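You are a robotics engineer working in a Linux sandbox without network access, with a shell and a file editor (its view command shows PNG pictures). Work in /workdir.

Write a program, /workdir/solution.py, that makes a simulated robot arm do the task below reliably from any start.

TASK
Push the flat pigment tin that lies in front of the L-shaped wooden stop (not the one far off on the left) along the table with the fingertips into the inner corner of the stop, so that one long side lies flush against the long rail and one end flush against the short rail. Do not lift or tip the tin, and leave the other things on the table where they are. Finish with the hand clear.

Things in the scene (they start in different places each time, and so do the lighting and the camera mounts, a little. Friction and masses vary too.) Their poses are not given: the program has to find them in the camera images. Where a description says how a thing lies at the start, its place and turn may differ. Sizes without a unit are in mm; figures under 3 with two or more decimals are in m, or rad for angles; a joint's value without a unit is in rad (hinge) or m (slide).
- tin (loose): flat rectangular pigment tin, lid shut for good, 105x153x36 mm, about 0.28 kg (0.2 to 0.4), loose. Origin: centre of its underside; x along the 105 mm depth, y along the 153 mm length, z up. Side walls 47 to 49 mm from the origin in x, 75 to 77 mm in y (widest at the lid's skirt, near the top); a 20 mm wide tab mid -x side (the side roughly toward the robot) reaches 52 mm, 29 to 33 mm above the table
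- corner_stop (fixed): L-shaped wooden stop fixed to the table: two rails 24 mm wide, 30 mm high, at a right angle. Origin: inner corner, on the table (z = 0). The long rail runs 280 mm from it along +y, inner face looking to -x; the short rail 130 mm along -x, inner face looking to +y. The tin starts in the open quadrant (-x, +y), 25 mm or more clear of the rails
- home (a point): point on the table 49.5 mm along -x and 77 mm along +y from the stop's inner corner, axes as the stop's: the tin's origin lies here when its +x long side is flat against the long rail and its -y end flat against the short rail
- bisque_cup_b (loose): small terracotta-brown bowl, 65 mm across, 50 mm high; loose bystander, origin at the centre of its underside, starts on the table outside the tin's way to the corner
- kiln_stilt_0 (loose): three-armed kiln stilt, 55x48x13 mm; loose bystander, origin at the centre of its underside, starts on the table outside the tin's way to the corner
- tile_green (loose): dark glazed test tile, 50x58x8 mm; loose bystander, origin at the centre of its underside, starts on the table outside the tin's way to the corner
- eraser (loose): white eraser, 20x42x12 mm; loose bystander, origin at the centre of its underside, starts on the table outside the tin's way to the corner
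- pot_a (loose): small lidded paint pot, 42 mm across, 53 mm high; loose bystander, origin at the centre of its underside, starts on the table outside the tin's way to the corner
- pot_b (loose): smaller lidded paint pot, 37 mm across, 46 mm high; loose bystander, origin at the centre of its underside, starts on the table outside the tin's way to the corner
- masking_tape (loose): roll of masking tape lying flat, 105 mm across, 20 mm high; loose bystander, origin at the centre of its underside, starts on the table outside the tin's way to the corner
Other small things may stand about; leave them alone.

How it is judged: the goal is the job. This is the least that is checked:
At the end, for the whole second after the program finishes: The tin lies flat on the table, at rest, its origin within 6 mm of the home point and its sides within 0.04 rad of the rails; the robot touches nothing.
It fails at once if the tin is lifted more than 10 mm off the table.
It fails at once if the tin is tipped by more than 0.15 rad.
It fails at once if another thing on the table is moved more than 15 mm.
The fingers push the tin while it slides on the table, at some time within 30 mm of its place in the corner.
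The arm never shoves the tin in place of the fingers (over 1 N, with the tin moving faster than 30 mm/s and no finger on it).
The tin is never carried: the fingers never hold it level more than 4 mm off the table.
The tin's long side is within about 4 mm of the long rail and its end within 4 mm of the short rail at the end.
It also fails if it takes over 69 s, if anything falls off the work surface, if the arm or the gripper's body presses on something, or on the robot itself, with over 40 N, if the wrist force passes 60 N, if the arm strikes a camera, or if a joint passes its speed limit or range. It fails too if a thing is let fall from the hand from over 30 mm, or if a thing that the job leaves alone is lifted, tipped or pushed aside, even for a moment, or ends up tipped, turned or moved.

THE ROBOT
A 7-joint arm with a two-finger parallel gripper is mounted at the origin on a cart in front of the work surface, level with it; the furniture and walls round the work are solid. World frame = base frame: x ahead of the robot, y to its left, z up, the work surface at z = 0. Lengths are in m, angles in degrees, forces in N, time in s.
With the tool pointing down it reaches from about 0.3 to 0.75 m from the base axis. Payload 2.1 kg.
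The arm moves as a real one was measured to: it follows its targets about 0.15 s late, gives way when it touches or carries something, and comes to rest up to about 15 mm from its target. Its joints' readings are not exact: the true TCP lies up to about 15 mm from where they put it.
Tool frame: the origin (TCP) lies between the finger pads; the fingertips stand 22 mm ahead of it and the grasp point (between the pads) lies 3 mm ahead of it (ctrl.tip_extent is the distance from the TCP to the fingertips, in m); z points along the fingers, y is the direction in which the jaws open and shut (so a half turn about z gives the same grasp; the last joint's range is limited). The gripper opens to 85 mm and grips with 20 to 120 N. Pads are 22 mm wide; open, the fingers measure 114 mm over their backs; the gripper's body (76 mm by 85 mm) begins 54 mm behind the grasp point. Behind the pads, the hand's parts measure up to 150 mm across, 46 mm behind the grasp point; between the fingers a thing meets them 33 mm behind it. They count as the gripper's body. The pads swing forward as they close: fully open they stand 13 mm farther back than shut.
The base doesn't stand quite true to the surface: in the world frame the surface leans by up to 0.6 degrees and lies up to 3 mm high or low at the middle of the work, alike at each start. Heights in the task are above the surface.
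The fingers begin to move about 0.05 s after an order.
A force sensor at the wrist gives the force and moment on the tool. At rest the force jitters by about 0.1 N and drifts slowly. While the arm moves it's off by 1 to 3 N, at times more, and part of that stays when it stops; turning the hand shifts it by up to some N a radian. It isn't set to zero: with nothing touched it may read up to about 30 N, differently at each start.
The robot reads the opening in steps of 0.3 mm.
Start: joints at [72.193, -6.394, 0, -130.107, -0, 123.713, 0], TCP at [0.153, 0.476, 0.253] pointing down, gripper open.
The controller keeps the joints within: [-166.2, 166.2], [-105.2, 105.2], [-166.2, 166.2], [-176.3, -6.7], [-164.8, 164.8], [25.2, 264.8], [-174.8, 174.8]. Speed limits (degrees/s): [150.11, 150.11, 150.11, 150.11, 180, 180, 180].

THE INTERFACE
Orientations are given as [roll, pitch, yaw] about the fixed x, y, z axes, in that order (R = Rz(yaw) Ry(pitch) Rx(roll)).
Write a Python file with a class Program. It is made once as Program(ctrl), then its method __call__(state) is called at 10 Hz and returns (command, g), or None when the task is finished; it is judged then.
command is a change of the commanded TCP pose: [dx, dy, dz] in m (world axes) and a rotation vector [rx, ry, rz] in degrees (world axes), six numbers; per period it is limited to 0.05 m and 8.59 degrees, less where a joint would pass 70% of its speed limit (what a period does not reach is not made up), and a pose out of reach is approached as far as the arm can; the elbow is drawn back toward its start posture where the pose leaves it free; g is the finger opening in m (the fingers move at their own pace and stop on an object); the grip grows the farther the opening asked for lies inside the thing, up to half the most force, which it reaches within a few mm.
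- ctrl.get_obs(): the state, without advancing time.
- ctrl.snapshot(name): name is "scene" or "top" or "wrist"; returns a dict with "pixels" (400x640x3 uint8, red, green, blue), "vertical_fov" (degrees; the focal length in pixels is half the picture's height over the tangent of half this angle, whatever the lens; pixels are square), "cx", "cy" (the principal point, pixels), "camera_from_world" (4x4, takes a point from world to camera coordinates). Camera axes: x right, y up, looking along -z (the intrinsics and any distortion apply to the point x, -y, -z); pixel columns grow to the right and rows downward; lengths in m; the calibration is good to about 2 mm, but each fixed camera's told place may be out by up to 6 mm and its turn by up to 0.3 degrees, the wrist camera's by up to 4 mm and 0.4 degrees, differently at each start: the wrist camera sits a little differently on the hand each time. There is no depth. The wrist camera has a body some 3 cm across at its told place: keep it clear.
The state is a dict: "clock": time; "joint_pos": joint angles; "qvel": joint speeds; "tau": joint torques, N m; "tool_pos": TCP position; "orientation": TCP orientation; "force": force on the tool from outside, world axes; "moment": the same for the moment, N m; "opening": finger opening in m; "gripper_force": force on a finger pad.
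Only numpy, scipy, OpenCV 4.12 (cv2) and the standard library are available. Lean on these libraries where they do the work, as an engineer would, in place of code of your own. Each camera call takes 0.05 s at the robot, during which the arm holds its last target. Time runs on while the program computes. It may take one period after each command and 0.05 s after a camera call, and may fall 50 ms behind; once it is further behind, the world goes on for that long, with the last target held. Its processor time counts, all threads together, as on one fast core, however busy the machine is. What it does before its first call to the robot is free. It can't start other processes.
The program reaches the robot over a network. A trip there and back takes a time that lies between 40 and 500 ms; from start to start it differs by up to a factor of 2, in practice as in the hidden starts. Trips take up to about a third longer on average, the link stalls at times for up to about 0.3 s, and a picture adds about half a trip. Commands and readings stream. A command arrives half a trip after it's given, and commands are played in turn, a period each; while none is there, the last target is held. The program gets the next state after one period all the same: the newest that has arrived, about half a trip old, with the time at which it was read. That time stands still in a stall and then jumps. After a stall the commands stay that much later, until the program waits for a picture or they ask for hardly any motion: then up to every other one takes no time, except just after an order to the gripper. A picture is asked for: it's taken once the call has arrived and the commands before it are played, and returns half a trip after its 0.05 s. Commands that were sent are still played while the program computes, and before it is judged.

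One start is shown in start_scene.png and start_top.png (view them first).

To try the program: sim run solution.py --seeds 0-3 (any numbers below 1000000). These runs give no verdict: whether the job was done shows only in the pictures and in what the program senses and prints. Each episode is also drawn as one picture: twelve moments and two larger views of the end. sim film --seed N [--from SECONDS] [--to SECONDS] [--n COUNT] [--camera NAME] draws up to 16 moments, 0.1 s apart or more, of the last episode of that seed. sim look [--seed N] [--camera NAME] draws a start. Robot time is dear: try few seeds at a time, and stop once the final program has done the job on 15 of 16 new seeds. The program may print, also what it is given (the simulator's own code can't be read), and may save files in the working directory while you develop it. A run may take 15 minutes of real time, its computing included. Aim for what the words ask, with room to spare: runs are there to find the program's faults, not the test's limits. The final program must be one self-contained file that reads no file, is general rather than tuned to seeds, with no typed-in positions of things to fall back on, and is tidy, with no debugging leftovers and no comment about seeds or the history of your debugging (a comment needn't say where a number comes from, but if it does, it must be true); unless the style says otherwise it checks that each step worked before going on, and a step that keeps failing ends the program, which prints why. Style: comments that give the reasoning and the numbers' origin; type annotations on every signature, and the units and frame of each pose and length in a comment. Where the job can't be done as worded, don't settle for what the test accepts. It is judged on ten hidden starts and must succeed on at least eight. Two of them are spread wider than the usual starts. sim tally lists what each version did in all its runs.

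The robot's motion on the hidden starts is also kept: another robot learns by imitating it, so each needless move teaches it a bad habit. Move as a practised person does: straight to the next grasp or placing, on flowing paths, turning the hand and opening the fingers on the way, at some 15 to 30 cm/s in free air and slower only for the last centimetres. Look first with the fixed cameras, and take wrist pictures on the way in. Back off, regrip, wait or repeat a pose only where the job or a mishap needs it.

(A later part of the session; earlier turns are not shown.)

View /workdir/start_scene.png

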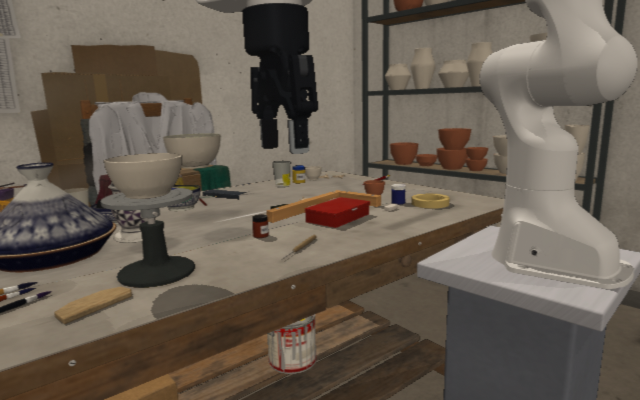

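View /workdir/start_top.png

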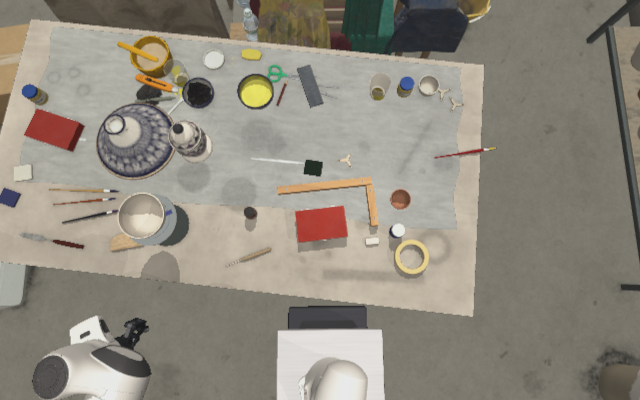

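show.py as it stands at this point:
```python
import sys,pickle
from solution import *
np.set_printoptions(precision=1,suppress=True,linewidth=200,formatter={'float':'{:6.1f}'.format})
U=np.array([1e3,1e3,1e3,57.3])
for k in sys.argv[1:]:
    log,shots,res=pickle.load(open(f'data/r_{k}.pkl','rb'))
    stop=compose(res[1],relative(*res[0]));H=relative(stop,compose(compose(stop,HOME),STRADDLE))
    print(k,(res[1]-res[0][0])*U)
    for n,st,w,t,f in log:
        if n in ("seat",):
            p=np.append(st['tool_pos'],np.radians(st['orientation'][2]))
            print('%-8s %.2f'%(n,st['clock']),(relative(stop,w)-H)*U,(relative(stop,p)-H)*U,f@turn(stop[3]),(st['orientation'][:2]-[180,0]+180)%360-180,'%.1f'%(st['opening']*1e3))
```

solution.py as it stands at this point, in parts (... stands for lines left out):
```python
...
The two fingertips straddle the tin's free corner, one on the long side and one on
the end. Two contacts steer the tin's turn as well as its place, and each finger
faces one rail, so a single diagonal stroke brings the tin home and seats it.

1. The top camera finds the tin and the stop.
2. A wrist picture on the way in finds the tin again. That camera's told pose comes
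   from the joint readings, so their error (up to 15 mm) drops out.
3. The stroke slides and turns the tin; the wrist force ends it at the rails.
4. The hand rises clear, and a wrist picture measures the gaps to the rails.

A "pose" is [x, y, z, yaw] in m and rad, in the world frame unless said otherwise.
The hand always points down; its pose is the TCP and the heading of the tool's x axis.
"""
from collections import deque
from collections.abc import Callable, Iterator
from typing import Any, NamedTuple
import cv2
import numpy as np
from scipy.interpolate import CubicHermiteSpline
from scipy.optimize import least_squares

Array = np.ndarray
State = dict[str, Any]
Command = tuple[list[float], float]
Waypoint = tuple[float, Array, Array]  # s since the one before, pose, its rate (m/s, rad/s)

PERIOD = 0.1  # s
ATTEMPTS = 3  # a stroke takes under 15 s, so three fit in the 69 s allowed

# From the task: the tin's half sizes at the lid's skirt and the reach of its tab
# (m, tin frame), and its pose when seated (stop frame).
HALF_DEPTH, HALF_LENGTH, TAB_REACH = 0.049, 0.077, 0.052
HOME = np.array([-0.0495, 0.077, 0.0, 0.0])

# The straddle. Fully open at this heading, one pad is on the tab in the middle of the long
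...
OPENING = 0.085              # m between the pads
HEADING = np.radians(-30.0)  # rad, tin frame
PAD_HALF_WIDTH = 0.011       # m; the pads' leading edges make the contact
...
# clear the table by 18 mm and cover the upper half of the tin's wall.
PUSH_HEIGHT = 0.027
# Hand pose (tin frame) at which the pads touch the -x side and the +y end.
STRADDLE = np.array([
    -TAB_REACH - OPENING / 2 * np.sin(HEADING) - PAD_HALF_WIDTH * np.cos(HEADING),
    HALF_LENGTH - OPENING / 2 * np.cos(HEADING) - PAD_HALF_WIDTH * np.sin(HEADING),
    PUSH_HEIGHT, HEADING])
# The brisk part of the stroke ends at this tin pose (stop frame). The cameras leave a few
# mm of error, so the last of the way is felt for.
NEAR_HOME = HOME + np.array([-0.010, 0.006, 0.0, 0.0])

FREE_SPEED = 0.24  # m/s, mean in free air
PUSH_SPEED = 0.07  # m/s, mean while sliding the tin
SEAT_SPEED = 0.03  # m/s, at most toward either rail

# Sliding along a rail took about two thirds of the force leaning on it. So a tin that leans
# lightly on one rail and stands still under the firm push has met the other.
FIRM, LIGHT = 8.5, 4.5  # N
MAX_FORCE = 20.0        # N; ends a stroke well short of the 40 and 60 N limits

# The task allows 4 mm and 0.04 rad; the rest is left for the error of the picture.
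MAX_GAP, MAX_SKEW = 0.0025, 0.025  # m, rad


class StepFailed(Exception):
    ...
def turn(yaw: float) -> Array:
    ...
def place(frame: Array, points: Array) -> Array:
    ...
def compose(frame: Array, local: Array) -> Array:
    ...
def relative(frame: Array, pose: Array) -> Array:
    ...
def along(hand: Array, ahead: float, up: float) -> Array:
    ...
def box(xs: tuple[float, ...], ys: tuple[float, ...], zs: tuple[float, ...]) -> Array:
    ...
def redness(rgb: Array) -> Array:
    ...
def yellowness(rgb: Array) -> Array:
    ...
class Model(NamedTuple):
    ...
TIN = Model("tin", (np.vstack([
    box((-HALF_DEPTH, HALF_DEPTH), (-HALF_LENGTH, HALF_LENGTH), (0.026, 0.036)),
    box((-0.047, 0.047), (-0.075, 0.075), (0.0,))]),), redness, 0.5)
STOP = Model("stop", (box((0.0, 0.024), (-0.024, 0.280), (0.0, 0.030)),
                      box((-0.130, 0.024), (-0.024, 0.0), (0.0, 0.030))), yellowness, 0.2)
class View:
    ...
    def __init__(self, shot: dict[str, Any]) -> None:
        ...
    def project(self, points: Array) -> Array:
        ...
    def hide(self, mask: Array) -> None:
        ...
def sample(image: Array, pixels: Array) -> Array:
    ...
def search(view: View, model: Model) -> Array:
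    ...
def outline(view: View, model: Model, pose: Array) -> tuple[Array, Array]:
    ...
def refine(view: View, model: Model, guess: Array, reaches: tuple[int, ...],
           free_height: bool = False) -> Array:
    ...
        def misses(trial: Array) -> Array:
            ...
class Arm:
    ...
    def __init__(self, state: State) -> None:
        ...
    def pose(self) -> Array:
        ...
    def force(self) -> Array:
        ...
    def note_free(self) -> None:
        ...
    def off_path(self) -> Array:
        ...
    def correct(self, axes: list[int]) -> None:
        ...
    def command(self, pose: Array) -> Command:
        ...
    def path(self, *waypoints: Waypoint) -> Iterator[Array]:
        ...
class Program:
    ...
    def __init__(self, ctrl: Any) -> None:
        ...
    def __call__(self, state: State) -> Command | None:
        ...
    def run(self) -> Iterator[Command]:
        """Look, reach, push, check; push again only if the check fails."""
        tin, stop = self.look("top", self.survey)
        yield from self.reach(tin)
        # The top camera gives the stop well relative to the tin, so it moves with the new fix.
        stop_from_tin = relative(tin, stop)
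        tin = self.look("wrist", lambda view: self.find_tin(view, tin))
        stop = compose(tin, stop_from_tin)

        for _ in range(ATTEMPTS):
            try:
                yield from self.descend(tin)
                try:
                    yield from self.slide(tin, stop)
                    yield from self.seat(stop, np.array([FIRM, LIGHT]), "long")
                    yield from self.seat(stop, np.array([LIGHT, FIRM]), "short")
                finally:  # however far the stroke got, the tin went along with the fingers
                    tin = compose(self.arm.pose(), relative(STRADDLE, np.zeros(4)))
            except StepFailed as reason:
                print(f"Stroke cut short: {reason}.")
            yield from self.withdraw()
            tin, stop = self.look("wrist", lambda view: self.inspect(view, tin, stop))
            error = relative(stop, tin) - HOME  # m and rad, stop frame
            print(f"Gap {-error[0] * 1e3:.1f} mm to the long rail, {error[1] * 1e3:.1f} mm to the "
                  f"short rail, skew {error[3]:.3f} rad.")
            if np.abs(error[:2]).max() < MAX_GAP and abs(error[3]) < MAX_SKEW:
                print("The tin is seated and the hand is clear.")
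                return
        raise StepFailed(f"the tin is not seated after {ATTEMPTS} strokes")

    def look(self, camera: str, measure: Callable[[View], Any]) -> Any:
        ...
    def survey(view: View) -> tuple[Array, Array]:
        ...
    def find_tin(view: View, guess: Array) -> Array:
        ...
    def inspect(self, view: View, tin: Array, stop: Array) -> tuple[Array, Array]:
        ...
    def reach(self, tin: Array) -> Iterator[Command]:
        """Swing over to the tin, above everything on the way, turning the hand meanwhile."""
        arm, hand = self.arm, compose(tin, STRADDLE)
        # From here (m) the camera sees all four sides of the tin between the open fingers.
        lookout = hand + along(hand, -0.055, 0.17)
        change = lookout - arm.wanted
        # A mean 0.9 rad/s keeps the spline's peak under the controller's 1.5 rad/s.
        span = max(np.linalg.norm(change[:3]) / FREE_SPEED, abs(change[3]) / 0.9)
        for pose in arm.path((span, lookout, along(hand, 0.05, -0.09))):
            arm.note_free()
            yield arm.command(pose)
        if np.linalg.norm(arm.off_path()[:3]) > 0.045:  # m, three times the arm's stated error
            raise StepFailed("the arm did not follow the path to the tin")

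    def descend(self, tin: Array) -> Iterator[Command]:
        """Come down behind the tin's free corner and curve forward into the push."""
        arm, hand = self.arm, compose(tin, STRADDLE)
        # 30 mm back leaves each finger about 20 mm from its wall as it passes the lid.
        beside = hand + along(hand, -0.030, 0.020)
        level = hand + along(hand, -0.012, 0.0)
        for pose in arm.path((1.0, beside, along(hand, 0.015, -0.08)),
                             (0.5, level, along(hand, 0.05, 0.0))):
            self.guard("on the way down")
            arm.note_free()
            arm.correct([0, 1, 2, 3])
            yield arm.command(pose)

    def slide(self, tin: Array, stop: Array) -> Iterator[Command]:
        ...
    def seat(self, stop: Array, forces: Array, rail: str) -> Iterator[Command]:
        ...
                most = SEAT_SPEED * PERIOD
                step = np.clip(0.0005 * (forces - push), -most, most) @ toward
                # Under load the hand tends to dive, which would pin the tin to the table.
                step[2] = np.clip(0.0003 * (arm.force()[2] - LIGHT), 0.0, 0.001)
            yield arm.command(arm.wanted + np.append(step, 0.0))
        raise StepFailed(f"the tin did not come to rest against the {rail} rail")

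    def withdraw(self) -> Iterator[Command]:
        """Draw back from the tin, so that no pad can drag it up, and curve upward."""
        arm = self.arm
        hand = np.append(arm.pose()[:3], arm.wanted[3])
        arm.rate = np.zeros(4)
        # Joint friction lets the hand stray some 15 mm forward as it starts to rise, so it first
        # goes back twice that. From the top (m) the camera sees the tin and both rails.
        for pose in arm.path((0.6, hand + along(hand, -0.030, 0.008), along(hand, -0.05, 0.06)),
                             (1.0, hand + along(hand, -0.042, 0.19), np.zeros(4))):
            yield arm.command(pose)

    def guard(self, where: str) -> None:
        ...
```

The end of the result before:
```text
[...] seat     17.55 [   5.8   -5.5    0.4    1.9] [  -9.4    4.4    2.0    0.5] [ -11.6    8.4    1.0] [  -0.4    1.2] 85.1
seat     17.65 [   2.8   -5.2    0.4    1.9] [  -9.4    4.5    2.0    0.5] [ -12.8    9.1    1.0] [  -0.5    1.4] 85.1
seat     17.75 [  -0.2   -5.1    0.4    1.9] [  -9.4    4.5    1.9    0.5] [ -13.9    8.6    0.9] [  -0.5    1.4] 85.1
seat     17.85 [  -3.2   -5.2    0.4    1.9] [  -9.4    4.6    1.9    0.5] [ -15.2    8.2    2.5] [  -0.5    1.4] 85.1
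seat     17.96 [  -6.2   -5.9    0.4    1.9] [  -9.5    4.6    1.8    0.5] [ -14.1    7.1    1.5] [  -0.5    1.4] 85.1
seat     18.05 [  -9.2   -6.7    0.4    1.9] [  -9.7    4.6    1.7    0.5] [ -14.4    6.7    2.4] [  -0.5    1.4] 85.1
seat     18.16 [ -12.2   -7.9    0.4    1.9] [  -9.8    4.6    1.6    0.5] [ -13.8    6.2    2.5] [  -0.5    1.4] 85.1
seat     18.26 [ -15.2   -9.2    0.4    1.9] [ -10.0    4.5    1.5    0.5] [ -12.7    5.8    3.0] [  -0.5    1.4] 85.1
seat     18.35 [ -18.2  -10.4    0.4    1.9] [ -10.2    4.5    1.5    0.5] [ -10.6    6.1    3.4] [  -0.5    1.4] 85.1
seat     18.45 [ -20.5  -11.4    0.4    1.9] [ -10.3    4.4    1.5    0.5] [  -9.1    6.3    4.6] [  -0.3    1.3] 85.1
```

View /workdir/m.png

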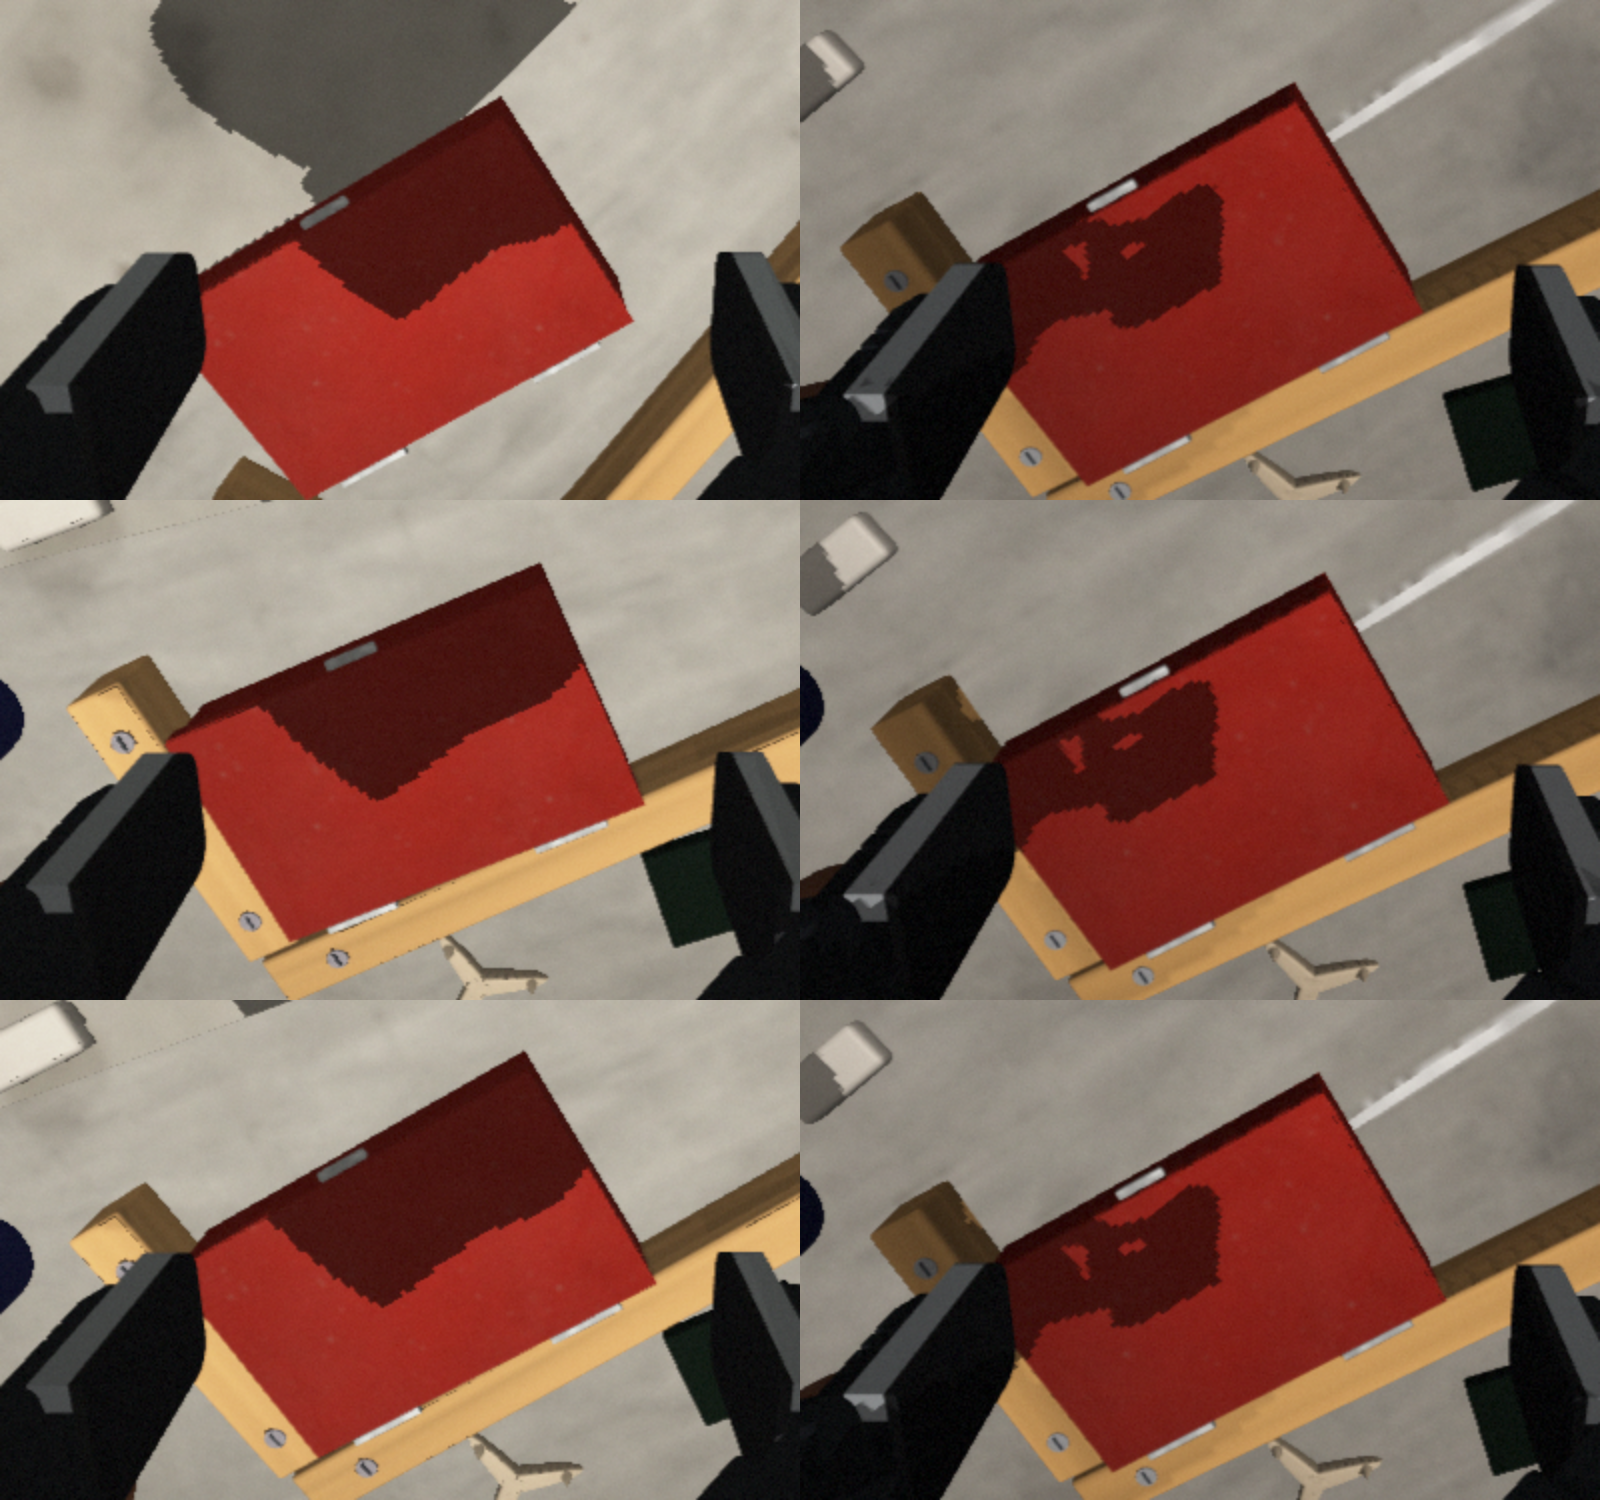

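```bash
cd /workdir; cat edh.py - > ed4.py <<'E'
between("# The brisk part","FREE_SPEED =",'''# The brisk part of the stroke ends at this tin pose (stop frame); the rest is felt for.
# A skewed tin jams if it touches both rails, so there is room for the long rail to square
# it first: each degree of skew brings its corner about 2 mm nearer the short rail.
NEAR_HOME = HOME + np.array([-0.008, 0.016, 0.0, 0.0])

''')
between("# Sliding along a rail took","MAX_FORCE =",'''# Bands of force (N) toward the long and the short rail: the hand advances below a band and
# gives way above it. Squaring leaves the end finger slack, so the tin can pivot on the other.
SQUARING = np.array([[5.0, 8.0], [2.0, 2.0]])
# Sliding along the rail took about two thirds of the force leaning on it, so a tin that
# stands still under an equal push has met the short rail.
SEATING = np.array([[4.5, 7.5], [10.0, 12.0]])
''')
rep("MAX_FORCE = 20.0        # N","MAX_FORCE = 22.0  # N")
rep('np.array([FIRM, LIGHT]), "long"','SQUARING, LONG')
rep('np.array([LIGHT, FIRM]), "short"','SEATING, SHORT')
rep("PERIOD = 0.1  # s\n","PERIOD = 0.1  # s\nLONG, SHORT = 0, 1  # the rails\n")
s=s.replace("self.seat(","self.press(")
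between("    def seat(","    def withdraw(",'''    def press(self, stop: Array, bands: Array, rail: int) -> Iterator[Command]:
        """Push with forces in these bands (N) until the tin stands against this rail."""
        arm = self.arm
        toward = turn(stop[3])[:, :2].T * [[1], [-1]]  # world directions to the two rails
        places = deque(maxlen=3)  # m toward this rail, over the last 0.2 s
        clock = None
        for _ in range(40):  # 4 s
            self.guard("at the rails")
            step = np.zeros(3)  # m, world
            if arm.state["clock"] != clock:  # in a stall of the link, do not push on blindly
                clock = arm.state["clock"]
                push = -toward @ arm.force()  # N
                places.append(toward[rail] @ arm.pose()[:3])
                still = len(places) == places.maxlen and np.ptp(places) < 0.0007
                if still and push[rail] > 0.75 * bands[rail, 0] and push.argmax() == rail:
                    return
                # The arm yields about 1.5 mm/N; a third of that a period is stable with the lag.
                lacking = np.clip(push, *bands.T) - push  # N
                most = SEAT_SPEED * PERIOD  # m
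                step = np.clip(0.0005 * lacking, -most, most) @ toward
                # Under load the hand tends to dive and pin the tin down: rise above 3 N of that.
                step[2] = np.clip(0.0003 * (arm.force()[2] - 3.0), 0.0, 0.001)
            yield arm.command(arm.wanted + np.append(step, 0.0))
        raise StepFailed(f"the tin did not come to rest at the {('long', 'short')[rail]} rail")

''')
between("        # Joint friction lets the hand stray","            yield arm.command(pose)",'''        # The first leg takes the target out of the tin and leaves both walls alike: a finger
        # still pressing would drag the tin round. It is long because joint friction lets the
        # hand stray forward as it rises. From the top the camera sees the tin and both rails.
        diagonal = hand + [0.0, 0.0, 0.0, -np.pi / 4 - HEADING]
        clear = hand + along(diagonal, -0.034, 0.008)
        above = hand + along(diagonal, -0.046, 0.20)
        for pose in arm.path((0.6, clear, along(diagonal, -0.05, 0.06)), (1.0, above, np.zeros(4))):
''')
rep("3. The stroke slides and turns the tin; the wrist force ends it at the rails.","3. The stroke slides and turns the tin up to the long rail, then by feel along it into\n   the corner.")
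open('solution.py','w').write(s)
E
python3 ed4.py; sed -i 's/if n in ("seat",):/if n in ("press",) or (n=="withdraw" and st["tool_pos"][2]<.07):/' show.py
for n in stress lag; do sed -n '/^_Q=Program/,$p' $n.py > ${n}_t.py; done
cat solution.py stress_t.py devtail.py > d1.py; cat solution.py lag_t.py devtail.py > d2.py; sim run d1.py --seeds 3 | tee o.txt;  sim run d2.py --seeds 2 | tee -a o.txt; cat solution.py devtail.py > dev.py; sim run dev.py --seeds 6,7 | tee -a o.txt; python3 show.py $(awk '/ log /{print $2}' o.txt)
```

```text
seed 3: ran (14.68 s)
  peaks (forces smoothed over 0.04 s; joint_speed as a share of its limit): {'wrist_N': 11.17, 'joint_speed': 0.25}
  printed:
    from [-92.  80.  -0. -12.]
    Stroke cut short: on purpose.
    Gap 72.7 mm to the long rail, 38.5 mm to the short rail, skew -0.415 rad.
    from [-73.  38.   0. -24.]
    Gap -1.1 mm to the long rail, 1.0 mm to the short rail, skew -0.002 rad.
    The tin is seated and the hand is clear.
    log 548051
seed 3 drawn, picture: /workdir/pics/film_33_3.png
1 run
seed 2: ran (16.68 s)
  peaks (forces smoothed over 0.04 s; joint_speed as a share of its limit): {'wrist_N': 18.55, 'joint_speed': 0.25}
  printed:
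    Gap 1.4 mm to the long rail, 1.8 mm to the short rail, skew 0.033 rad.
    Gap -1.1 mm to the long rail, 0.3 mm to the short rail, skew 0.002 rad.
    The tin is seated and the hand is clear.
    log 549658
seed 2 drawn, picture: /workdir/pics/film_34_2.png
1 run
seed 6: ran (10.26 s)
  peaks (forces smoothed over 0.04 s; joint_speed as a share of its limit): {'wrist_N': 12.81, 'joint_speed': 0.25}
  printed:
    Gap -1.0 mm to the long rail, 0.4 mm to the short rail, skew 0.003 rad.
    The tin is seated and the hand is clear.
    log 543200
seed 7: ran (10.53 s)
  peaks (forces smoothed over 0.04 s; joint_speed as a share of its limit): {'wrist_N': 12.01, 'joint_speed': 0.23}
  printed:
    Gap -1.1 mm to the long rail, 1.1 mm to the short rail, skew 0.003 rad.
    The tin is seated and the hand is clear.
    log 544532
seed 6 drawn, picture: /workdir/pics/film_36_6.png
seed 7 drawn, picture: /workdir/pics/film_36_7.png
2 run
548051 [   8.9   -4.7    5.1    0.8]
withdraw 5.76 [ -60.7   54.9   -0.1  -25.8] [ -56.0   56.0    1.9  -22.8] [   0.4    0.7    0.8] [   0.3   -1.0] 85.1
withdraw 5.85 [ -61.5   60.0   -0.1  -25.8] [ -55.5   55.3    1.8  -23.4] [   0.1    0.7    0.3] [   0.4   -1.0] 85.1
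withdraw 5.95 [ -62.6   67.0    0.4  -25.8] [ -55.3   55.3    1.8  -23.8] [   0.3    0.2    0.3] [   0.4   -1.0] 85.1
withdraw 6.06 [ -64.0   74.8    2.0  -25.8] [ -55.6   56.7    1.5  -24.0] [  -0.1   -0.9    0.4] [   0.5   -0.9] 85.1
withdraw 6.16 [ -65.5   82.2    5.0  -25.8] [ -56.2   61.2    1.2  -24.2] [   0.2   -1.4    0.1] [   0.5   -0.7] 85.1
withdraw 6.26 [ -67.2   88.1    9.9  -25.8] [ -57.1   68.9    1.0  -24.3] [   0.1    0.7    0.2] [   0.6   -0.5] 85.1
withdraw 6.36 [ -68.6   92.2   20.1  -25.8] [ -57.7   77.4    1.1  -24.4] [   0.4    0.5   -0.4] [   0.8   -0.3] 85.1
withdraw 6.46 [ -69.7   95.3   37.5  -25.8] [ -57.6   85.5    1.8  -24.5] [   0.5   -0.5   -0.2] [   1.0   -0.2] 85.1
withdraw 6.56 [ -70.4   97.5   60.2  -25.8] [ -57.1   92.4    4.0  -24.6] [   0.1    0.2   -0.6] [   1.2   -0.2] 85.1
withdraw 6.65 [ -70.9   98.9   86.1  -25.8] [ -56.5   96.9   10.2  -24.6] [   0.2    0.9   -1.8] [   1.2   -0.2] 85.1
withdraw 6.76 [ -71.2   99.7  113.4  -25.8] [ -55.0  100.5   26.2  -24.6] [   1.0    0.9   -1.2] [   1.3   -0.2] 85.1
press    10.31 [  -8.9   10.3    1.5    0.5] [ -17.1   18.6    2.0   -4.0] [  -6.0   -0.9    4.2] [   0.3   -0.5] 85.1
press    10.40 [  -8.2    9.1    1.5    0.5] [ -14.4   14.1    2.1   -1.9] [  -3.7   -0.5    1.9] [   0.2   -0.5] 85.1
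press    10.50 [  -8.2    7.8    2.5    0.5] [ -12.2   11.3    1.9   -0.5] [  -7.7   -0.6    7.4] [   0.1   -0.3] 85.1
press    10.61 [  -8.2    6.4    3.0    0.5] [ -12.0   10.5    2.0    0.2] [  -6.2   -0.9    4.6] [  -0.0   -0.2] 85.1
press    10.71 [  -8.2    3.4    3.3    0.5] [ -11.9   10.1    2.1    0.4] [  -6.0   -0.4    3.9] [  -0.0   -0.1] 85.1
press    10.80 [  -8.2    0.4    3.4    0.5] [ -11.9    9.6    2.1    0.6] [  -6.0    0.3    3.3] [  -0.0   -0.1] 85.1
press    10.90 [  -8.1   -2.6    3.4    0.5] [ -11.7    9.0    2.2    0.8] [  -5.9    1.0    2.8] [  -0.0   -0.1] 85.1
press    11.01 [  -7.4   -5.5    3.4    0.5] [ -11.3    7.7    2.1    1.1] [  -3.1    2.0    0.7] [  -0.0   -0.2] 85.1
press    11.11 [  -6.4   -8.5    3.4    0.5] [  -9.6    5.2    1.8    1.2] [  -2.5    1.7    0.4] [   0.0   -0.2] 85.1
press    11.20 [  -6.4  -10.3    3.5    0.5] [  -8.3    2.3    1.5    1.4] [  -5.1    6.4    3.3] [   0.0   -0.3] 85.1
press    11.31 [  -6.3  -12.4    3.5    0.5] [  -8.1    2.1    1.5    1.6] [  -4.7    5.8    1.7] [   0.1   -0.3] 85.1
press    11.41 [  -6.3  -13.7    3.5    0.5] [  -8.1    1.7    1.5    1.8] [  -4.6    7.3    1.6] [   0.1   -0.3] 85.1
press    11.50 [  -6.3  -14.5    3.5    0.5] [  -8.0    1.4    1.5    1.9] [  -4.8    8.4    1.5] [   0.1   -0.3] 85.1
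withdraw 11.60 [  -7.7  -12.0    3.1    0.5] [  -8.0    1.1    1.5    2.1] [  -4.7    9.3    1.6] [   0.1   -0.3] 85.1
withdraw 11.71 [ -11.5   -5.8    2.4    0.5] [  -7.9    1.0    1.5    2.2] [  -4.9   10.4    1.7] [   0.1   -0.3] 85.1
withdraw 11.80 [ -16.6    2.6    2.0    0.5] [  -8.0    1.0    1.5    2.2] [  -4.7    9.5    1.8] [   0.1   -0.3] 85.1
withdraw 11.91 [ -22.4   11.6    2.6    0.5] [  -8.0    1.3    1.4    2.3] [  -4.0    6.3    2.2] [   0.1   -0.3] 85.1
withdraw 12.00 [ -27.8   19.6    4.9    0.5] [  -8.1    1.7    1.3    2.3] [  -2.2    2.3    2.6] [   0.1   -0.2] 85.1
withdraw 12.11 [ -32.2   24.9    9.5    0.5] [  -9.3    3.1    0.5    2.4] [   0.7   -0.7    0.7] [   0.1   -0.1] 85.1
withdraw 12.20 [ -35.4   28.0   19.8    0.5] [ -12.8    8.6   -1.7    2.8] [  -0.1   -0.9    0.3] [  -0.0    0.3] 85.1
withdraw 12.31 [ -37.7   30.3   37.2    0.5] [ -17.7   19.2   -3.9    3.1] [  -0.4    0.6   -0.3] [  -0.1    0.7] 85.1
withdraw 12.41 [ -39.3   31.9   59.8    0.5] [ -20.6   27.3   -1.5    3.3] [   0.3    0.7   -1.1] [  -0.1    0.7] 85.1
withdraw 12.51 [ -40.4   32.9   85.8    0.5] [ -20.4   31.1    7.5    3.3] [  -0.1    0.7   -1.2] [   0.2    0.1] 85.1
withdraw 12.61 [ -41.0   33.5  113.0    0.5] [ -18.7   31.8   23.7    3.3] [   0.0   -0.0   -1.7] [   0.5   -0.7] 85.1
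549658 [   6.9  -17.1    3.8    0.5]
press    6.01 [  -5.5   15.7    0.0    0.0] [ -14.3   26.9    0.3   -1.2] [  -0.1    1.3   -0.2] [   0.1   -0.2] 85.1
press    6.12 [  -3.5   15.4    0.0    0.0] [ -10.9   23.3    0.2   -0.5] [  -0.9    1.5   -0.9] [   0.2   -0.3] 85.1
press    6.21 [  -1.3   14.7    0.0    0.0] [  -9.4   22.7    0.3   -0.4] [  -0.7    0.5    0.1] [   0.4   -0.3] 85.1
press    6.31 [   0.5   14.2    0.0    0.0] [  -9.4   22.8    0.3   -0.4] [  -1.3    1.1   -0.5] [   0.3   -0.2] 85.1
press    6.41 [   1.8   13.9    0.0    0.0] [  -9.2   22.7    0.3   -0.4] [  -2.5    1.5    0.7] [   0.2   -0.0] 85.1
press    6.52 [   1.8   13.7    0.0    0.0] [  -9.0   22.6    0.2   -0.4] [  -5.1    1.5    2.2] [   0.0    0.2] 85.1
press    6.62 [   1.8   13.2    0.0    0.0] [  -8.9   22.5    0.2   -0.5] [  -5.4    1.1    1.4] [  -0.1    0.4] 85.1
press    6.71 [   1.8   10.2    0.0    0.0] [  -8.8   22.5    0.1   -0.5] [  -6.6    1.1    1.8] [  -0.2    0.6] 85.1
press    6.81 [   1.5    7.2    0.0    0.0] [  -8.8   22.4    0.1   -0.5] [  -8.1    1.5    2.1] [  -0.2    0.6] 85.1
press    6.92 [   0.7    4.2    0.0    0.0] [  -8.8   22.2    0.1   -0.6] [  -9.0    1.6    2.3] [  -0.2    0.7] 85.1
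press    7.01 [   0.0    1.2    0.0    0.0] [  -8.7   21.9    0.1   -0.6] [  -8.9    2.0    2.5] [  -0.1    0.7] 85.1
press    7.11 [  -0.6   -1.8    0.0    0.0] [  -8.6   21.5    0.0   -0.7] [  -8.8    2.0    2.8] [  -0.1    0.8] 85.1
press    7.22 [  -1.6   -4.8    0.0    0.0] [  -8.4   19.8   -0.1   -0.9] [  -9.3    3.5    3.2] [  -0.1    0.9] 85.1
press    7.31 [  -2.7   -7.2    0.2    0.0] [  -8.4   18.0   -0.3   -1.0] [  -9.7    5.2    3.6] [  -0.1    1.0] 85.1
press    7.42 [  -4.1   -9.2    0.7    0.0] [  -8.3   16.1   -0.3   -1.0] [ -10.4    6.1    4.7] [  -0.2    1.2] 85.1
press    7.51 [  -6.0  -10.8    1.6    0.0] [  -8.3   14.2   -0.3   -1.1] [ -11.3    6.7    5.8] [  -0.2    1.3] 85.1
press    7.61 [  -8.3  -12.3    2.6    0.0] [  -8.5   11.9   -0.3   -1.1] [ -12.1    7.1    7.6] [  -0.3    1.3] 85.1
press    7.71 [ -10.7  -13.5    3.6    0.0] [  -8.7    8.9   -0.3   -1.0] [ -12.3    7.4    7.8] [  -0.3    1.4] 85.1
press    7.82 [ -13.2  -14.7    4.6    0.0] [  -9.2    5.6   -0.3   -0.9] [ -12.4    7.7    7.7] [  -0.4    1.5] 85.1
press    7.92 [ -14.9  -16.2    5.6    0.0] [  -9.4    5.7   -0.2   -0.8] [ -10.9    6.9    7.9] [  -0.3    1.5] 85.1
press    8.01 [ -15.9  -18.3    6.4    0.0] [  -9.7    5.5   -0.1   -0.7] [  -9.5    5.9    5.6] [  -0.3    1.5] 85.1
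press    8.11 [ -15.9  -18.3    6.4    0.0] [ -10.1    5.4   -0.2   -0.5] [  -6.2   10.1    2.6] [  -0.2    1.4] 85.1
press    8.21 [ -15.8  -19.4    6.4    0.0] [ -10.8    5.2   -0.0   -0.3] [  -4.4    7.7    2.1] [  -0.0    1.3] 85.1
withdraw 8.32 [ -16.6  -16.3    5.7    0.0] [ -11.2    5.2    0.7   -0.1] [  -2.6    8.9    0.7] [   0.1    1.2] 85.1
withdraw 8.41 [ -18.9   -8.3    4.1    0.0] [ -11.3    5.1    1.1   -0.1] [  -1.5    9.4   -0.1] [   0.2    1.2] 85.1
withdraw 8.52 [ -22.1    2.4    2.6    0.0] [ -11.5    5.3    1.1   -0.0] [  -1.5   10.7   -0.9] [   0.3    1.2] 85.1
withdraw 8.62 [ -26.0   13.7    2.1    0.0] [ -12.3    5.8    0.5    0.1] [  -1.2   11.2   -1.2] [   0.2    1.2] 85.1
withdraw 8.71 [ -30.0   23.4    3.6    0.0] [ -14.0    6.7   -0.6    0.5] [  -0.9   11.7   -1.1] [   0.0    1.2] 85.1
withdraw 8.81 [ -33.8   29.5    7.9    0.0] [ -16.7   10.1   -2.0    1.1] [  -0.6   10.0   -1.1] [  -0.2    1.2] 85.1
withdraw 8.92 [ -36.9   32.6   18.1    0.0] [ -20.9   21.0   -2.8    1.7] [  -0.2    6.0   -1.2] [  -0.1    1.4] 85.1
withdraw 9.02 [ -39.2   34.9   35.5    0.0] [ -24.8   33.4   -2.0    2.0] [   0.5    1.4   -0.7] [  -0.1    1.3] 85.1
withdraw 9.11 [ -40.8   36.6   58.1    0.0] [ -27.1   41.6    1.2    2.2] [   0.2   -1.1   -0.3] [   0.0    1.1] 85.1
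withdraw 9.22 [ -41.8   37.6   84.1    0.0] [ -26.4   46.0   11.3    2.2] [  -0.6    0.1   -0.9] [   0.5    0.6] 85.1
withdraw 9.31 [ -42.4   38.2  111.4    0.0] [ -23.7   47.5   26.7    2.2] [  -1.3    0.8   -0.8] [   1.1   -0.0] 85.1
press    11.83 [  -4.8   -2.0    0.9    2.1] [ -19.2    4.8    1.7    1.6] [  -0.5    0.9    1.0] [   0.2    0.1] 85.1
press    11.93 [  -3.7   -1.5    0.9    2.1] [ -16.0    4.5    1.2    2.0] [  -2.8    3.1    0.7] [   0.3   -0.0] 85.1
press    12.04 [  -2.7   -0.6    0.9    2.1] [ -13.2    4.2    0.9    2.4] [  -2.9    3.7    0.9] [   0.4   -0.1] 85.1
press    12.13 [  -2.0    0.3    0.9    2.1] [ -12.0    4.1    0.8    2.5] [  -3.7    3.8    0.8] [   0.4   -0.1] 85.1
press    12.23 [  -2.0    1.9    0.9    2.1] [ -12.0    4.1    0.9    2.5] [  -4.8    5.2    0.9] [   0.2    0.1] 85.1
press    12.33 [  -2.0    3.7    0.9    2.1] [ -11.8    4.2    0.9    2.5] [  -5.5    5.5    0.2] [   0.1    0.2] 85.1
press    12.44 [  -2.0    5.3    0.9    2.1] [ -11.7    4.2    0.9    2.5] [  -7.4    5.2    1.5] [   0.1    0.3] 85.1
press    12.53 [  -2.0    6.6    0.9    2.1] [ -11.7    4.3    0.8    2.5] [  -7.0    4.5    0.7] [   0.0    0.3] 85.1
press    12.64 [  -2.1    3.6    0.9    2.1] [ -11.6    4.4    0.8    2.5] [  -7.8    4.1    1.4] [  -0.0    0.4] 85.1
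press    12.73 [  -2.3    0.6    0.9    2.1] [ -11.6    4.5    0.8    2.5] [  -7.8    3.1    1.2] [  -0.1    0.4] 85.1
press    12.84 [  -2.3   -2.4    0.9    2.1] [ -11.6    4.4    0.7    2.5] [  -7.7    2.1    0.8] [  -0.1    0.4] 85.1
press    12.93 [  -2.5   -5.4    0.9    2.1] [ -11.5    4.2    0.7    2.5] [  -7.8    0.9    1.2] [  -0.1    0.5] 85.1
press    13.04 [  -2.6   -8.4    0.9    2.1] [ -11.5    4.0    0.7    2.5] [  -7.8    0.3    1.5] [  -0.1    0.5] 85.1
press    13.14 [  -2.8  -11.4    0.9    2.1] [ -11.5    3.8    0.7    2.4] [  -7.9    1.1    1.8] [  -0.0    0.5] 85.1
press    13.23 [  -3.4  -14.4    0.9    2.1] [ -11.4    3.7    0.7    2.4] [  -8.7    2.6    2.1] [   0.0    0.6] 85.1
press    13.34 [  -4.2  -16.9    0.9    2.1] [ -11.4    3.5    0.7    2.4] [  -9.2    4.9    2.4] [   0.1    0.6] 85.1
press    13.43 [  -5.3  -18.6    0.9    2.1] [ -11.4    3.3    0.7    2.4] [  -9.6    6.6    2.6] [   0.1    0.7] 85.1
press    13.53 [  -6.5  -19.4    0.9    2.1] [ -11.4    3.1    0.6    2.4] [ -10.1    8.3    2.6] [   0.2    0.8] 85.1
withdraw 13.64 [  -8.2  -16.5    0.6    2.1] [ -11.5    3.0    0.6    2.5] [ -10.2   10.2    2.6] [   0.3    0.8] 85.1
withdraw 13.73 [ -12.6   -9.0    0.2    2.1] [ -11.5    2.9    0.5    2.5] [ -10.5   11.9    2.4] [   0.3    0.9] 85.1
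withdraw 13.84 [ -18.7    1.0    0.3    2.1] [ -11.6    3.1    0.5    2.5] [ -10.5   13.8    2.4] [   0.3    0.9] 85.1
withdraw 13.93 [ -25.4   11.6    1.3    2.1] [ -11.8    3.4    0.4    2.5] [  -9.6   15.1    2.7] [   0.3    0.9] 85.1
withdraw 14.04 [ -31.6   20.8    3.9    2.1] [ -12.2    4.1    0.3    2.6] [  -9.0   15.8    3.0] [   0.3    1.0] 85.1
withdraw 14.13 [ -36.3   26.6    8.7    2.1] [ -13.5    5.1   -0.1    2.7] [  -7.8   14.2    3.2] [   0.3    1.0] 85.1
withdraw 14.23 [ -39.5   29.6   18.9    2.1] [ -18.6    9.7   -2.5    3.1] [  -5.4   10.5    3.7] [   0.0    1.3] 85.1
withdraw 14.33 [ -41.9   31.8   36.3    2.1] [ -24.7   19.8   -2.7    3.4] [  -1.9    4.3    4.1] [  -0.1    1.4] 85.1
withdraw 14.44 [ -43.6   33.4   59.0    2.1] [ -29.4   30.3    2.5    3.6] [   1.3   -0.4    0.7] [   0.0    1.2] 85.1
withdraw 14.53 [ -44.7   34.4   84.9    2.1] [ -29.7   34.9   12.3    3.7] [   0.2   -1.1   -1.0] [   0.4    0.8] 85.1
withdraw 14.63 [ -45.3   34.9  112.2    2.1] [ -27.3   36.6   29.4    3.6] [   0.5    0.7   -1.6] [   1.2    0.0] 85.1
543200 [  10.4   -7.4    6.6    1.0]
press    5.51 [  -5.6   15.5    0.0    0.0] [  -9.4   28.0    0.9   -0.9] [  -0.2    1.0    3.0] [   0.6   -0.8] 85.1
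press    5.62 [  -4.7   15.8    0.2    0.0] [  -7.4   24.3    0.2   -0.7] [  -3.2    2.6    3.7] [   0.7   -0.7] 85.1
press    5.71 [  -4.3   15.7    0.3    0.0] [  -7.3   23.9   -0.0   -0.6] [  -4.2    1.9    3.2] [   0.6   -0.5] 85.1
press    5.81 [  -4.3   12.7    0.4    0.0] [  -7.2   23.8   -0.0   -0.5] [  -5.3    1.8    3.3] [   0.5   -0.3] 85.1
press    5.91 [  -4.3    9.7    0.5    0.0] [  -7.2   23.8   -0.1   -0.5] [  -5.3    1.8    3.5] [   0.4   -0.1] 85.1
press    6.02 [  -4.3    6.7    0.7    0.0] [  -7.2   23.6   -0.1   -0.5] [  -5.5    3.2    3.5] [   0.3   -0.0] 85.1
press    6.12 [  -4.3    3.8    1.1    0.0] [  -7.2   23.1   -0.2   -0.5] [  -6.3    4.1    4.5] [   0.4    0.0] 85.1
press    6.21 [  -4.3    1.2    2.1    0.0] [  -7.2   21.5   -0.3   -0.6] [  -7.2    4.8    6.4] [   0.4    0.1] 85.1
press    6.32 [  -4.4   -1.1    3.1    0.0] [  -7.2   18.9   -0.3   -0.6] [  -7.7    5.4    7.1] [   0.3    0.2] 85.1
press    6.41 [  -5.0   -3.2    4.1    0.0] [  -7.2   16.7   -0.4   -0.6] [  -8.6    5.8    7.7] [   0.3    0.3] 85.1
press    6.52 [  -5.6   -5.5    5.1    0.0] [  -7.2   14.3   -0.3   -0.7] [  -8.7    5.3    6.5] [   0.3    0.4] 85.1
press    6.62 [  -6.0   -8.2    5.9    0.0] [  -7.3   11.9   -0.2   -0.7] [  -8.3    4.6    5.8] [   0.2    0.5] 85.1
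press    6.71 [  -6.4  -10.7    6.7    0.0] [  -7.3    9.7   -0.2   -0.7] [  -8.4    5.1    5.4] [   0.1    0.6] 85.1
press    6.82 [  -6.8  -13.2    7.2    0.0] [  -7.3    7.0   -0.1   -0.7] [  -8.2    4.9    4.8] [   0.1    0.6] 85.1
press    6.92 [  -7.3  -16.0    7.6    0.0] [  -7.4    4.3   -0.0   -0.7] [  -8.7    4.4    4.3] [   0.0    0.7] 85.1
press    7.01 [  -8.3  -16.7    8.0    0.0] [  -7.4    1.9   -0.0   -0.7] [  -9.4    8.6    4.2] [  -0.0    0.8] 85.1
press    7.12 [  -8.8  -17.7    8.0    0.0] [  -7.5    1.8    0.1   -0.7] [  -8.6    8.0    3.2] [   0.1    0.9] 85.1
withdraw 7.22 [ -10.0  -15.0    7.2    0.0] [  -7.5    1.8    0.1   -0.6] [  -8.1    8.4    2.8] [   0.1    0.9] 85.1
withdraw 7.31 [ -13.1   -8.0    5.4    0.0] [  -7.6    1.7    0.1   -0.6] [  -7.3    9.0    2.4] [   0.2    1.0] 85.1
withdraw 7.42 [ -17.5    1.4    3.6    0.0] [  -7.7    1.8    0.0   -0.6] [  -6.3    7.8    2.7] [   0.2    1.0] 85.1
withdraw 7.51 [ -22.5   11.4    2.7    0.0] [  -7.9    2.1   -0.1   -0.5] [  -5.0    4.1    3.3] [   0.1    1.0] 85.1
withdraw 7.61 [ -27.4   20.1    3.9    0.0] [  -8.9    2.8   -0.4   -0.0] [  -1.6   -0.7    2.0] [  -0.0    1.0] 85.1
withdraw 7.72 [ -31.6   25.8    8.1    0.0] [ -11.3    6.7   -1.6    0.7] [   0.8   -1.1    0.8] [  -0.2    1.1] 85.1
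withdraw 7.81 [ -34.7   28.9   18.3    0.0] [ -14.8   15.3   -3.2    1.4] [   0.6   -0.3   -0.1] [  -0.2    1.3] 85.1
withdraw 7.92 [ -37.0   31.2   35.7    0.0] [ -19.3   27.1   -4.1    1.8] [   0.2    0.1   -0.7] [  -0.2    1.4] 85.1
withdraw 8.01 [ -38.6   32.8   58.4    0.0] [ -22.0   34.2   -1.4    1.9] [   0.1    0.4   -1.7] [  -0.1    1.3] 85.1
withdraw 8.12 [ -39.6   33.9   84.3    0.0] [ -21.2   38.0    8.8    1.9] [  -0.4    0.2   -1.2] [   0.3    0.6] 85.1
withdraw 8.22 [ -40.2   34.5  111.6    0.0] [ -18.5   39.4   25.8    1.9] [   0.5   -0.1   -1.7] [   0.9   -0.2] 85.1
544532 [  10.2  -10.2    4.8    1.4]
press    5.66 [  -6.6   15.4    0.0    0.0] [ -10.5   24.7   -0.3    2.0] [  -2.3    0.9    1.4] [   0.4   -1.4] 85.1
press    5.76 [  -6.5   15.6    0.0    0.0] [  -9.8   22.9   -0.6    1.4] [  -4.6    2.3    2.6] [   0.2   -1.0] 85.1
press    5.86 [  -6.5   16.0    0.0    0.0] [  -9.6   22.6   -0.5    1.1] [  -5.6    2.7    2.9] [   0.1   -0.7] 85.1
press    5.96 [  -6.5   13.0    0.0    0.0] [  -9.4   22.6   -0.5    1.0] [  -6.0    2.1    2.9] [   0.0   -0.5] 85.1
press    6.06 [  -6.5   10.0    0.0    0.0] [  -9.4   22.7   -0.5    0.9] [  -5.9    1.8    2.8] [   0.1   -0.3] 85.1
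press    6.16 [  -6.5    7.0    0.2    0.0] [  -9.4   22.6   -0.5    0.8] [  -5.9    2.6    3.6] [   0.1   -0.2] 85.1
press    6.26 [  -6.5    4.0    0.7    0.0] [  -9.4   22.3   -0.6    0.8] [  -6.7    3.8    4.7] [   0.2   -0.1] 85.1
press    6.36 [  -6.6    1.0    1.6    0.0] [  -9.2   21.1   -0.8    0.6] [  -7.7    4.2    6.1] [   0.2   -0.0] 85.1
press    6.46 [  -7.1   -1.8    2.6    0.0] [  -9.1   19.2   -1.0    0.4] [  -8.6    4.4    7.4] [   0.2    0.1] 85.1
press    6.56 [  -7.9   -4.3    3.6    0.0] [  -9.0   17.4   -1.2    0.2] [  -9.1    4.9    7.2] [   0.3    0.3] 85.1
press    6.66 [  -8.3   -7.1    4.6    0.0] [  -8.9   15.3   -1.1   -0.1] [  -8.2    4.5    6.3] [   0.2    0.4] 85.1
press    6.76 [  -8.9  -10.1    5.1    0.0] [  -8.8   12.8   -1.1   -0.3] [  -8.6    3.7    4.8] [   0.2    0.5] 85.1
press    6.86 [  -9.8  -13.0    5.8    0.0] [  -8.8   10.3   -1.1   -0.4] [  -9.3    4.2    5.2] [   0.1    0.7] 85.1
press    6.96 [ -11.1  -16.0    6.3    0.0] [  -8.9    7.7   -1.0   -0.5] [ -10.1    3.8    4.7] [  -0.0    0.7] 85.1
press    7.06 [ -11.9  -19.0    6.5    0.0] [  -8.9    4.5   -1.0   -0.7] [  -9.1    3.7    3.7] [  -0.1    0.7] 85.1
press    7.16 [ -11.9  -22.0    6.5    0.0] [  -9.1    0.5   -1.0   -0.8] [  -7.4    3.3    2.1] [  -0.2    0.8] 85.1
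press    7.26 [ -11.9  -23.3    6.5    0.0] [  -9.3   -0.4   -0.9   -0.7] [  -4.9    7.3    0.5] [  -0.2    0.9] 85.1
press    7.36 [ -11.9  -23.9    6.5    0.0] [  -9.3   -0.6   -1.0   -0.7] [  -4.9    8.9    0.6] [  -0.1    1.0] 85.1
withdraw 7.46 [ -13.0  -20.9    5.7    0.0] [  -9.3   -0.7   -1.0   -0.7] [  -4.7   10.2    0.4] [   0.0    1.0] 85.1
withdraw 7.56 [ -15.9  -13.2    4.0    0.0] [  -9.3   -0.8   -1.0   -0.7] [  -4.6   10.6    0.4] [   0.1    1.1] 85.1
withdraw 7.66 [ -19.9   -2.9    2.3    0.0] [  -9.4   -0.7   -1.1   -0.6] [  -3.9    9.7    0.7] [   0.1    1.2] 85.1
withdraw 7.76 [ -24.6    7.9    1.5    0.0] [  -9.5   -0.4   -1.1   -0.5] [  -2.5    5.8    1.6] [   0.1    1.2] 85.1
withdraw 7.86 [ -29.3   17.4    2.8    0.0] [  -9.9    0.1   -1.3   -0.2] [  -0.9    0.5    3.1] [  -0.0    1.1] 85.1
withdraw 7.96 [ -33.3   23.3    7.0    0.0] [ -12.3    2.7   -2.4    0.2] [   0.4   -1.3    0.8] [  -0.2    1.2] 85.1
withdraw 8.06 [ -36.4   26.4   17.2    0.0] [ -16.9   12.2   -4.1    0.5] [  -1.0   -0.4    0.9] [  -0.2    1.3] 85.1
withdraw 8.16 [ -38.7   28.7   34.7    0.0] [ -21.6   24.7   -4.5    0.6] [  -0.5    0.8   -0.7] [  -0.2    1.3] 85.1
withdraw 8.26 [ -40.4   30.4   57.3    0.0] [ -24.8   33.8   -1.8    0.7] [  -0.3    0.4   -0.1] [  -0.2    1.2] 85.1
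withdraw 8.36 [ -41.4   31.4   83.2    0.0] [ -24.5   38.1    6.7    0.7] [   0.2    0.3   -2.4] [   0.2    0.7] 85.1
withdraw 8.46 [ -42.0   32.0  110.5    0.0] [ -21.5   39.8   22.6    0.7] [  -0.0    0.9   -1.3] [   1.0   -0.0] 85.1
```

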